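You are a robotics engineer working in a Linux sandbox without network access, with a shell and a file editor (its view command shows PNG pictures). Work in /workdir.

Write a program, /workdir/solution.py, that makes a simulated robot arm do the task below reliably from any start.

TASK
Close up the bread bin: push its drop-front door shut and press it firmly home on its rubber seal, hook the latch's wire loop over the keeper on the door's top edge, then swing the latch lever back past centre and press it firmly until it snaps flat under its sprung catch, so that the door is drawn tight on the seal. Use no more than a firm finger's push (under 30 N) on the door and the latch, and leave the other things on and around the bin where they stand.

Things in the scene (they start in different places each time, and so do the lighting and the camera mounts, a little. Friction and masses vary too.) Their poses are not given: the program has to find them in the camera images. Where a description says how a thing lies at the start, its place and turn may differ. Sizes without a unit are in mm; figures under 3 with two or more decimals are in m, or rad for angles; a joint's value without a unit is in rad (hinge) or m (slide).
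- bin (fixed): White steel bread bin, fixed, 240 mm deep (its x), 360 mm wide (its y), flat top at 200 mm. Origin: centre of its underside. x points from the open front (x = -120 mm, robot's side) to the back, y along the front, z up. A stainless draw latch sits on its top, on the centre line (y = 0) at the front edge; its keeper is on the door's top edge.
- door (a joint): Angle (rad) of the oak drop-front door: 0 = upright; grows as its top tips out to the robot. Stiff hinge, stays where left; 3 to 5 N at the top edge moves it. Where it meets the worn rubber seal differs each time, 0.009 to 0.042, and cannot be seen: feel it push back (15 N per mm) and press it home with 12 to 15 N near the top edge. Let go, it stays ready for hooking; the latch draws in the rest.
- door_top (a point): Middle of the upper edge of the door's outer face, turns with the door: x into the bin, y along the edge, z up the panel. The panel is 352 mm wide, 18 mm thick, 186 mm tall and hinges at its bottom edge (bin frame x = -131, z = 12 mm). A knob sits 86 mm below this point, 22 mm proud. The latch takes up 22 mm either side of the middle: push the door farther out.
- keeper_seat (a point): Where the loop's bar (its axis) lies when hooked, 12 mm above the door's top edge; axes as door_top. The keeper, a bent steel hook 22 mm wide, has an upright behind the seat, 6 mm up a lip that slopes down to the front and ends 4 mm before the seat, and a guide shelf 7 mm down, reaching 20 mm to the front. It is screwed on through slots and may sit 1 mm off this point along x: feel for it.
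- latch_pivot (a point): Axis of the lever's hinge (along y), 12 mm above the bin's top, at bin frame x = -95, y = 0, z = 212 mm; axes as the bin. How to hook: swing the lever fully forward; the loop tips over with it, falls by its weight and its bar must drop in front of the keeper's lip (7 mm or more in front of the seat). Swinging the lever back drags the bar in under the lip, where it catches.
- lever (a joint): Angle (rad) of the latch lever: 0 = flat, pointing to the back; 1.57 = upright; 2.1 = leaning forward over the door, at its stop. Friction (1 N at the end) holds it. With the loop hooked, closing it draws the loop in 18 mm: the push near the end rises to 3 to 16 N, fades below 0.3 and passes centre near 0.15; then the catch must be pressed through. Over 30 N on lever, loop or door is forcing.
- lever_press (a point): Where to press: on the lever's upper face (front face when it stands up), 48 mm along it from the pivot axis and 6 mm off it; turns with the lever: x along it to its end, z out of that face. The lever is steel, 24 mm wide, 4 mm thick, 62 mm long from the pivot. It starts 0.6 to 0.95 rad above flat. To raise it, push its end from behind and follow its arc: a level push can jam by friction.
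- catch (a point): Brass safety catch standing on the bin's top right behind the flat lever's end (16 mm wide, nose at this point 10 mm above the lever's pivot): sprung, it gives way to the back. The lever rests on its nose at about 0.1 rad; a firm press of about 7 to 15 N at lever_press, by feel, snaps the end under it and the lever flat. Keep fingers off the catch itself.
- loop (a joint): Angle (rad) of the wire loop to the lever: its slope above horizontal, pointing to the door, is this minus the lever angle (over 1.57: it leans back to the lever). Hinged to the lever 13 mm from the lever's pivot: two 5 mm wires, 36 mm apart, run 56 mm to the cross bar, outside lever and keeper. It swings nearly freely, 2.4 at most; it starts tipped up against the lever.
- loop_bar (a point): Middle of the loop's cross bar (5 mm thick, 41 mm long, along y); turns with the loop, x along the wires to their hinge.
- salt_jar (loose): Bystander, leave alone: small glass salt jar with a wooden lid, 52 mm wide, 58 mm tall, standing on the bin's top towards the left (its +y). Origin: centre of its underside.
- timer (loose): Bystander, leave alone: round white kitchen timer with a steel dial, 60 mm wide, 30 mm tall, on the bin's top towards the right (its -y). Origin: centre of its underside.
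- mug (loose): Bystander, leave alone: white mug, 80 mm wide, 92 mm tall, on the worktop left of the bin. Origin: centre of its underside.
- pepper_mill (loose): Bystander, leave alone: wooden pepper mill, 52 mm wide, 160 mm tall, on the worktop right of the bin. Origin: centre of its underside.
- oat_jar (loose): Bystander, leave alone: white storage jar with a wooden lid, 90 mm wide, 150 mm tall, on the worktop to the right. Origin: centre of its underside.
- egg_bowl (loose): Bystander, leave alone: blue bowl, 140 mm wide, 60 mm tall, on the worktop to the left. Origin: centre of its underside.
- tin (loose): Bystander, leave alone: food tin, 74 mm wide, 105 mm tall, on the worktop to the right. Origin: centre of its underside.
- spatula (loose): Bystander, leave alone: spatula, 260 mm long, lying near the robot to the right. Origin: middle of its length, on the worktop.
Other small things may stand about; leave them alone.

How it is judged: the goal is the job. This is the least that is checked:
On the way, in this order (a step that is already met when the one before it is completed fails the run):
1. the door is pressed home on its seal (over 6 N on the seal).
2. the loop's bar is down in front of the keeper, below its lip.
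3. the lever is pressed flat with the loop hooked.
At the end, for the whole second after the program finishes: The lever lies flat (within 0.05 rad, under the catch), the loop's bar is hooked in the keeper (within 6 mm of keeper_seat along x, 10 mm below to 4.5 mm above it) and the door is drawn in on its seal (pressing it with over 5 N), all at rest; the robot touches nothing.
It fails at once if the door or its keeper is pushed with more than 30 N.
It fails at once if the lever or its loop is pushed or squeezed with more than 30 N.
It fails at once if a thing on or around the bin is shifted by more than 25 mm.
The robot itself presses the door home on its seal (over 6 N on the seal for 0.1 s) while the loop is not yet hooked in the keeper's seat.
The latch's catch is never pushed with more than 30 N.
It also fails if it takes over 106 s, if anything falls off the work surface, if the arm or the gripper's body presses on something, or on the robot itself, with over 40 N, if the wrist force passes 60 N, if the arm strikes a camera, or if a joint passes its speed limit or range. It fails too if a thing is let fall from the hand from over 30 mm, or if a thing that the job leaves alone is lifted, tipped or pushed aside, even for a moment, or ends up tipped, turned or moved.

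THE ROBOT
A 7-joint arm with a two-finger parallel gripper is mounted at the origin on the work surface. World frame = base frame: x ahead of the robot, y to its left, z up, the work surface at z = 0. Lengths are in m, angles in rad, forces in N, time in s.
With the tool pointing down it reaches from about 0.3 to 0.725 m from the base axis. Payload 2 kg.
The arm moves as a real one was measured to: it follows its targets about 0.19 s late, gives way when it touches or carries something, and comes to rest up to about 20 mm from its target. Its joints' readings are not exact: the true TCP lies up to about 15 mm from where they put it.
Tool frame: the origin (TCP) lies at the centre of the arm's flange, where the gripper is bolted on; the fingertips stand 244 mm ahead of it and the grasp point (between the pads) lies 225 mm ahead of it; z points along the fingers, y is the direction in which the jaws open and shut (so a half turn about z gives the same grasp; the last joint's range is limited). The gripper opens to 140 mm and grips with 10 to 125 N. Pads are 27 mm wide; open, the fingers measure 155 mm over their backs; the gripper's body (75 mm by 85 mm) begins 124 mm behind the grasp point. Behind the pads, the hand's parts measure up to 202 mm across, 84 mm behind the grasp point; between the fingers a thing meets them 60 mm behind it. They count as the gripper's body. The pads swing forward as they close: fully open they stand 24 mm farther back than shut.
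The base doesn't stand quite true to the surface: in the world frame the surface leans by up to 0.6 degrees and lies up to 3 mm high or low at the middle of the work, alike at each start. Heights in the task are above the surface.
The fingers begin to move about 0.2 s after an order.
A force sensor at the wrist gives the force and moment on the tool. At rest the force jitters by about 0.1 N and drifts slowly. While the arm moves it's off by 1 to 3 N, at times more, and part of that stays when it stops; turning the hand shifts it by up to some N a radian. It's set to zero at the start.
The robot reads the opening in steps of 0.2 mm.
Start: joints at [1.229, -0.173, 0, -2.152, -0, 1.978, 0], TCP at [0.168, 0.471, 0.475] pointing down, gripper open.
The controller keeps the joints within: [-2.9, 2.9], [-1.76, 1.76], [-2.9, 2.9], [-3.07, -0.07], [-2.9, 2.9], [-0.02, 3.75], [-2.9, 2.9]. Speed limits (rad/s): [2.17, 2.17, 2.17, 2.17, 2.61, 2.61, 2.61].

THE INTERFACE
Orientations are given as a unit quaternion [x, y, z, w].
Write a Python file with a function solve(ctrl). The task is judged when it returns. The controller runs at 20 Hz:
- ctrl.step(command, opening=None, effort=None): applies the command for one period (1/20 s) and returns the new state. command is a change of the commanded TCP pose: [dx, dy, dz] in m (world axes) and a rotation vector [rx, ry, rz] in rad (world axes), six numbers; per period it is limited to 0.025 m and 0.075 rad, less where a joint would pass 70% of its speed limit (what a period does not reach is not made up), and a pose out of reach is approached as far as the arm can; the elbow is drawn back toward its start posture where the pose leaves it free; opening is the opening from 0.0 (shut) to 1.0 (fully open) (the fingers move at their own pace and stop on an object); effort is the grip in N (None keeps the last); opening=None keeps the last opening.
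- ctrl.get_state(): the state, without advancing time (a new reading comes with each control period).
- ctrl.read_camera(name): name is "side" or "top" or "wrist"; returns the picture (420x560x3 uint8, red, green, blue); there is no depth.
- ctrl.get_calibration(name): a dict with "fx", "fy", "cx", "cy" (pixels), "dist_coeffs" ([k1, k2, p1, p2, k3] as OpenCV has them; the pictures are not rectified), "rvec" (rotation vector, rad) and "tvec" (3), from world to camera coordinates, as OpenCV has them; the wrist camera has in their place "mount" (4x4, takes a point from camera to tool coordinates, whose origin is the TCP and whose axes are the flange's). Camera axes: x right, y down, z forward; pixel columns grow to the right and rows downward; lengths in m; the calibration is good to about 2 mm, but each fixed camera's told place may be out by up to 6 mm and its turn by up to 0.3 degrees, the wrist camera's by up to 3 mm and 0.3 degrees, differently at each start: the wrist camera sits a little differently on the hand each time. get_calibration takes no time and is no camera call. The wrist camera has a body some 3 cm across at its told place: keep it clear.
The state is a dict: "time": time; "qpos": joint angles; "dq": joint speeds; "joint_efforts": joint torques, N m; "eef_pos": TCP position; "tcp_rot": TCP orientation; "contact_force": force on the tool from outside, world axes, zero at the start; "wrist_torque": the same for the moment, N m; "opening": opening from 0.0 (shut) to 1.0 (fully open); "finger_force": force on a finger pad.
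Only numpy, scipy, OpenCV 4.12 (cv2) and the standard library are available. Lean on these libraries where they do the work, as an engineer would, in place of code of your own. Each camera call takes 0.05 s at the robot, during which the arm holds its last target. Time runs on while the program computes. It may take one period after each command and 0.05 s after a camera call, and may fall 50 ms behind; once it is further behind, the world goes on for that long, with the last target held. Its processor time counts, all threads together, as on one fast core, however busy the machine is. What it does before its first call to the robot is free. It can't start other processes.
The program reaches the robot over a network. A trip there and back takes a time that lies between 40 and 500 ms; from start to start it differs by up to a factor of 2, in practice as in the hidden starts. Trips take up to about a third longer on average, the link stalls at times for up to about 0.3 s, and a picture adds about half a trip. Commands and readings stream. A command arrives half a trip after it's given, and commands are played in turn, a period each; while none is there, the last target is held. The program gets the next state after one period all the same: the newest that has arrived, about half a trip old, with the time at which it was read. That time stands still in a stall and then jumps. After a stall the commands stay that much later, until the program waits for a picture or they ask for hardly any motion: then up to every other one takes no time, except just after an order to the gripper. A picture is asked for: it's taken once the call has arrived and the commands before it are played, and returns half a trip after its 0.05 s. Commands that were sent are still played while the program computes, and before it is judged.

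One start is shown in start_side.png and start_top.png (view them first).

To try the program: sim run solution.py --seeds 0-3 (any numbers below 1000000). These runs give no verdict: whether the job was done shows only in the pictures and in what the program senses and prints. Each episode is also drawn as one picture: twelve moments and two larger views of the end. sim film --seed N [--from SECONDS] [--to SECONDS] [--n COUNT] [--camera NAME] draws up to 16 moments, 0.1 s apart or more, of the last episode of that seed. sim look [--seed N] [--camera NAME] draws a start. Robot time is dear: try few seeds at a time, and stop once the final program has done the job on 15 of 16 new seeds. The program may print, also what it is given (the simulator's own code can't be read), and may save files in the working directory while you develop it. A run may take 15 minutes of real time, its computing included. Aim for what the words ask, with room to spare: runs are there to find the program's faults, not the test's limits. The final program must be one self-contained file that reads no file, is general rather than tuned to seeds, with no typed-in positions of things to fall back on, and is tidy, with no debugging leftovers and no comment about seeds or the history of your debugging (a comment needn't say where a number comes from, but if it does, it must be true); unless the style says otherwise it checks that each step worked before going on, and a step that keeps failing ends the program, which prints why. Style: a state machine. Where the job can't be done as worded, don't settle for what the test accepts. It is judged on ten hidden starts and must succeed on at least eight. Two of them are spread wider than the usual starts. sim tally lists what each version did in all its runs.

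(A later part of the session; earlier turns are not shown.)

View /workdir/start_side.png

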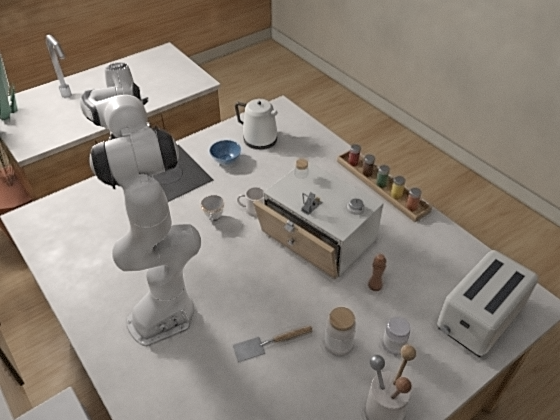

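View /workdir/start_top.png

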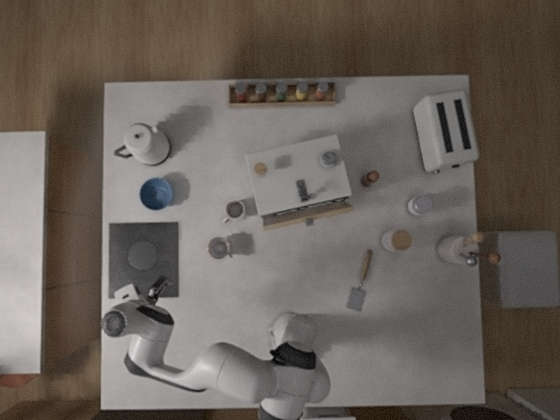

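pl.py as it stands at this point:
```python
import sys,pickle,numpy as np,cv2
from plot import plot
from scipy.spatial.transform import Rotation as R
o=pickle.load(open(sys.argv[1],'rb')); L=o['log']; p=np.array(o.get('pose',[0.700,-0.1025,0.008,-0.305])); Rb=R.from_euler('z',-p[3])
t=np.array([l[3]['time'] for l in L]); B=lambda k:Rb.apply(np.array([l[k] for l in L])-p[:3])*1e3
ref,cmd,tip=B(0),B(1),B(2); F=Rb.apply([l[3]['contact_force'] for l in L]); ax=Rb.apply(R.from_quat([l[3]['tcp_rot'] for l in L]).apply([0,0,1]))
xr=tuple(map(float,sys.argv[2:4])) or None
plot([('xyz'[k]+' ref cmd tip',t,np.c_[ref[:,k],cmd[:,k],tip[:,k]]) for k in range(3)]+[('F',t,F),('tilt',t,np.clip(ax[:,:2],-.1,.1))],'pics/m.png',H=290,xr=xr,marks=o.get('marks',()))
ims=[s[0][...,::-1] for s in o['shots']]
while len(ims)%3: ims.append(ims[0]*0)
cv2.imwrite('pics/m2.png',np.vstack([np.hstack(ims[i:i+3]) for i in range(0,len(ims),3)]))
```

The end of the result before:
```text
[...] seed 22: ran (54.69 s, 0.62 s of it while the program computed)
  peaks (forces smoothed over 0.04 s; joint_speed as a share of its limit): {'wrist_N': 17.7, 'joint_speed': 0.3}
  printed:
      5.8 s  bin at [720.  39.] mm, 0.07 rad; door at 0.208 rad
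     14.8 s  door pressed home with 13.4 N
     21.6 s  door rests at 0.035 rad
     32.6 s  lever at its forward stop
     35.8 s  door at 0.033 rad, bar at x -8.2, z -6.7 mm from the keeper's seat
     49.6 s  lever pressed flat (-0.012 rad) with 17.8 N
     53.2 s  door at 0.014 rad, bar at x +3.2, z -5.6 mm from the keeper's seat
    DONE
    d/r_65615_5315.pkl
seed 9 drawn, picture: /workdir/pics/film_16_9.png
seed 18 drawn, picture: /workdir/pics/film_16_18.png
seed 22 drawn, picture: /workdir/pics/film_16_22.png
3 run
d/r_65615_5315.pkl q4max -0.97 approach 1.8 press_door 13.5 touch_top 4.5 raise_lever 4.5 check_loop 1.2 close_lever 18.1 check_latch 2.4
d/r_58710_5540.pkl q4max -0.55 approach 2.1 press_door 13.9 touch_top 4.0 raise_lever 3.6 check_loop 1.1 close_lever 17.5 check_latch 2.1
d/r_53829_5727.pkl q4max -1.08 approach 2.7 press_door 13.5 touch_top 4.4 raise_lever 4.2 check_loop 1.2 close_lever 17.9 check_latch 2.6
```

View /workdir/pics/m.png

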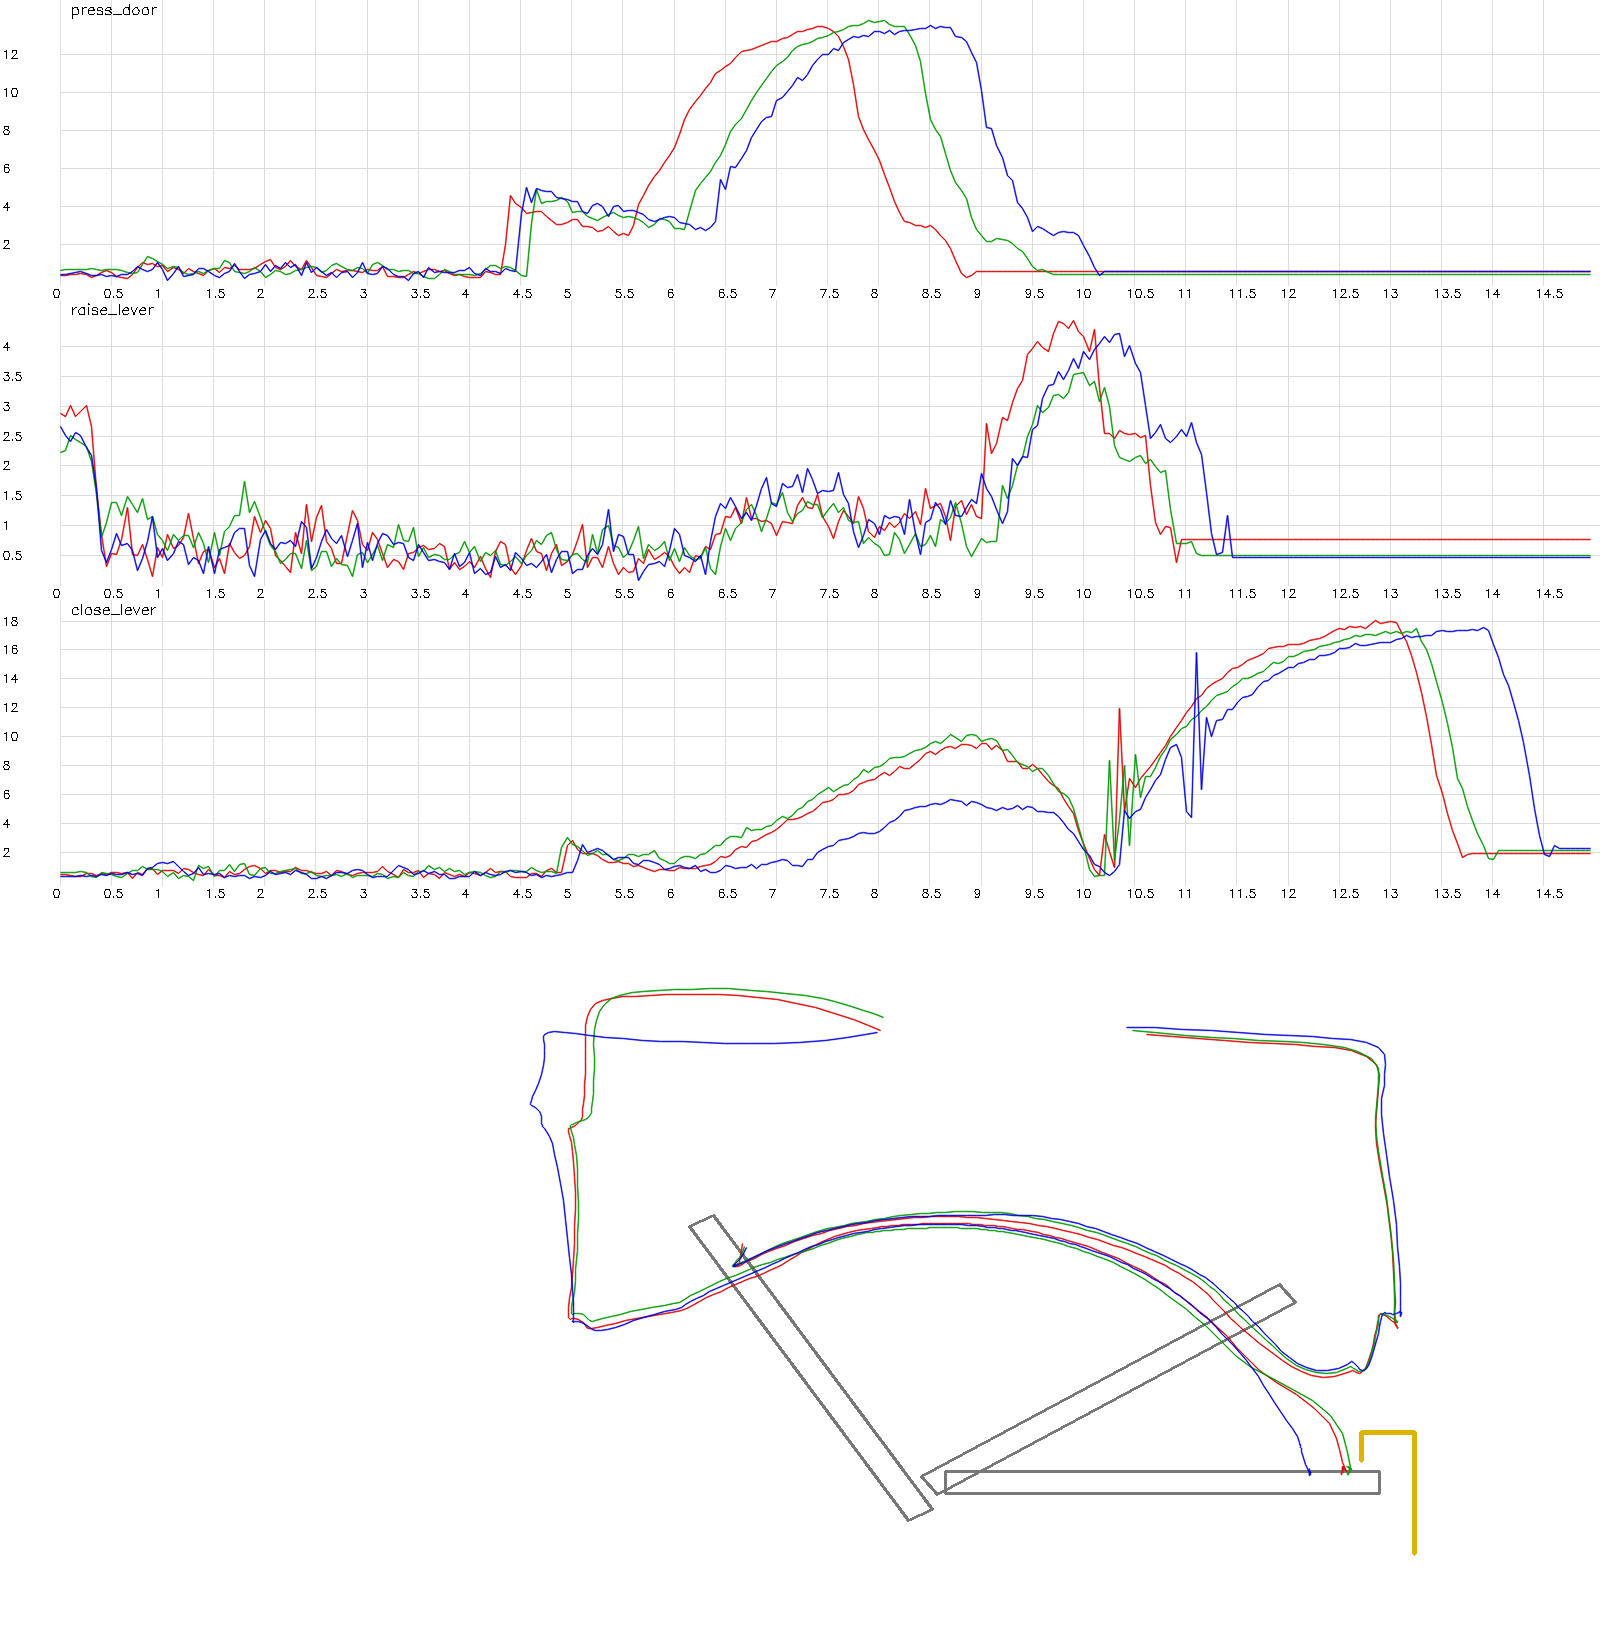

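```bash
cd /workdir; python3 pl.py d/r_58710_5540.pkl 42 53; python3 - <<'E'
import pickle,numpy as np
o=pickle.load(open('d/r_58710_5540.pkl','rb')); print(o['marks'])
for l in o['log'][::20]: print(round(l[3]['time'],1),l[3]['qpos'].round(2),l[3]['eef_pos'].round(3))
E
```

View /workdir/pics/m.png

```text
[(0.0, 'locate'), (0.0, 'approach'), (4.45, 'survey'), (6.2417, 'press_door'), (15.9583, 'touch_top'), (23.3, 'raise_lever'), (34.4583, 'check_loop'), (37.7583, 'close_lever'), (51.8583, 'check_latch')]
0.4 [ 1.23 -0.17  0.   -2.15  0.    1.98 -0.  ] [0.168 0.471 0.473]
1.4 [ 1.2  -0.25 -0.06 -2.08 -0.    1.84 -0.07] [0.203 0.438 0.534]
2.4 [ 1.08 -0.31 -0.18 -2.08 -0.03  1.77 -0.38] [0.297 0.358 0.554]
3.4 [ 0.8  -0.2  -0.45 -1.95 -0.07  1.76 -1.15] [0.48  0.156 0.552]
4.4 [ 0.43  0.25 -0.46 -1.45  0.1   1.63 -1.73] [0.625 0.021 0.551]
5.4 [ 0.27  0.31 -0.32 -1.36  0.1   1.59 -1.76] [0.643 0.014 0.551]
6.8 [ 0.19  0.31 -0.22 -1.34  0.07  1.58 -1.76] [0.644 0.009 0.555]
7.8 [ 0.14  0.05 -0.17 -1.65  0.01  1.62 -1.76] [ 0.569 -0.012  0.561]
8.8 [ 0.09 -0.09 -0.12 -1.92 -0.    1.76 -1.76] [ 0.526 -0.019  0.518]
9.8 [ 0.06 -0.06 -0.1  -2.12 -0.    1.98 -1.76] [ 0.52  -0.019  0.43 ]
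10.8 [ 0.04 -0.03 -0.07 -2.09 -0.    2.   -1.76] [ 0.532 -0.017  0.429]
11.8 [ 0.03  0.04 -0.05 -1.99 -0.    1.96 -1.76] [ 0.556 -0.012  0.436]
12.8 [ 0.03  0.12 -0.04 -1.88 -0.    1.91 -1.75] [ 0.581 -0.009  0.438]
13.8 [ 0.02  0.17 -0.04 -1.8  -0.    1.84 -1.75] [ 0.593 -0.008  0.438]
14.8 [ 0.02  0.18 -0.04 -1.79 -0.    1.82 -1.75] [ 0.594 -0.009  0.437]
15.8 [ 0.01  0.12 -0.03 -1.88 -0.    1.91 -1.75] [ 0.58  -0.011  0.437]
16.8 [ 0.01  0.05 -0.03 -1.92 -0.    1.91 -1.75] [ 0.566 -0.014  0.46 ]
17.8 [ 0.01  0.17 -0.02 -1.69 -0.    1.82 -1.74] [ 0.61  -0.007  0.485]
18.8 [ 0.01  0.3  -0.02 -1.55 -0.    1.79 -1.74] [ 0.644 -0.003  0.472]
19.8 [ 0.01  0.3  -0.01 -1.55 -0.    1.79 -1.73] [0.644 0.    0.469]
20.8 [ 0.01  0.31 -0.01 -1.56 -0.    1.79 -1.73] [0.645 0.    0.463]
21.8 [ 0.01  0.31 -0.01 -1.57 -0.    1.8  -1.73] [0.646 0.    0.456]
23.0 [ 0.01  0.31 -0.01 -1.57 -0.    1.8  -1.73] [0.646 0.    0.456]
24.0 [ 0.01  0.3  -0.01 -1.56 -0.    1.8  -1.73] [0.646 0.    0.467]
25.0 [ 0.01  0.24 -0.01 -1.44 -0.    1.69 -1.73] [ 0.635 -0.001  0.553]
26.0 [-0.04  0.5  -0.02 -1.07 -0.    1.56 -1.75] [ 0.695 -0.036  0.545]
27.0 [-0.04  0.51 -0.02 -1.16 -0.    1.65 -1.75] [ 0.702 -0.037  0.502]
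28.0 [-0.04  0.49 -0.02 -1.21 -0.    1.68 -1.75] [ 0.698 -0.037  0.496]
29.0 [-0.05  0.43 -0.02 -1.29 -0.    1.7  -1.75] [ 0.684 -0.039  0.499]
30.0 [-0.05  0.36 -0.02 -1.36 -0.    1.7  -1.76] [ 0.666 -0.042  0.515]
31.0 [-0.06  0.28 -0.02 -1.47 -0.    1.72 -1.76] [ 0.642 -0.046  0.522]
32.0 [-0.07  0.19 -0.02 -1.59 -0.    1.77 -1.77] [ 0.618 -0.049  0.518]
33.0 [-0.07  0.14 -0.02 -1.67 -0.    1.81 -1.78] [ 0.605 -0.051  0.512]
34.0 [-0.07  0.14 -0.02 -1.68 -0.    1.82 -1.78] [ 0.603 -0.051  0.512]
35.0 [-0.07  0.14 -0.02 -1.64 -0.    1.78 -1.78] [ 0.605 -0.051  0.529]
36.0 [-0.14  0.21 -0.02 -1.47  0.16  1.61 -1.86] [ 0.614 -0.077  0.551]
37.0 [-0.29  0.4   0.03 -1.25  0.41  1.41 -1.95] [ 0.639 -0.127  0.525]
38.4 [-0.32  0.41  0.08 -1.24  0.41  1.41 -1.95] [ 0.641 -0.124  0.528]
39.4 [-0.2   0.17  0.09 -1.5   0.05  1.57 -1.84] [ 0.599 -0.065  0.561]
40.4 [-0.18  0.12  0.08 -1.63  0.    1.66 -1.82] [ 0.587 -0.058  0.538]
41.4 [-0.16  0.11  0.06 -1.71  0.    1.74 -1.82] [ 0.586 -0.059  0.507]
42.4 [-0.14  0.12  0.04 -1.71  0.    1.76 -1.82] [ 0.59  -0.058  0.503]
43.4 [-0.12  0.18  0.04 -1.62  0.    1.74 -1.82] [ 0.609 -0.055  0.513]
44.4 [-0.11  0.25  0.03 -1.51  0.    1.68 -1.81] [ 0.628 -0.054  0.518]
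45.4 [-0.1   0.32  0.02 -1.39  0.    1.62 -1.81] [ 0.645 -0.053  0.518]
46.4 [-0.09  0.41  0.02 -1.27  0.    1.56 -1.8 ] [ 0.664 -0.05   0.515]
47.4 [-0.08  0.47  0.01 -1.2   0.    1.56 -1.79] [ 0.681 -0.047  0.503]
48.4 [-0.08  0.47  0.01 -1.29  0.    1.7  -1.79] [ 0.69  -0.046  0.475]
49.4 [-0.08  0.43  0.01 -1.35  0.    1.76 -1.79] [ 0.683 -0.045  0.474]
50.4 [-0.07  0.41  0.01 -1.39  0.    1.78 -1.79] [ 0.68  -0.045  0.474]
51.4 [-0.07  0.41  0.01 -1.39  0.    1.79 -1.79] [ 0.679 -0.044  0.475]
52.4 [-0.08  0.47  0.   -1.28  0.01  1.69 -1.79] [ 0.688 -0.051  0.478]
53.4 [-0.33  0.83  0.17 -0.58  0.27  1.19 -1.87] [ 0.702 -0.143  0.515]
54.4 [-0.4   0.48  0.19 -1.15  0.33  1.39 -1.91] [ 0.653 -0.13   0.524]
```

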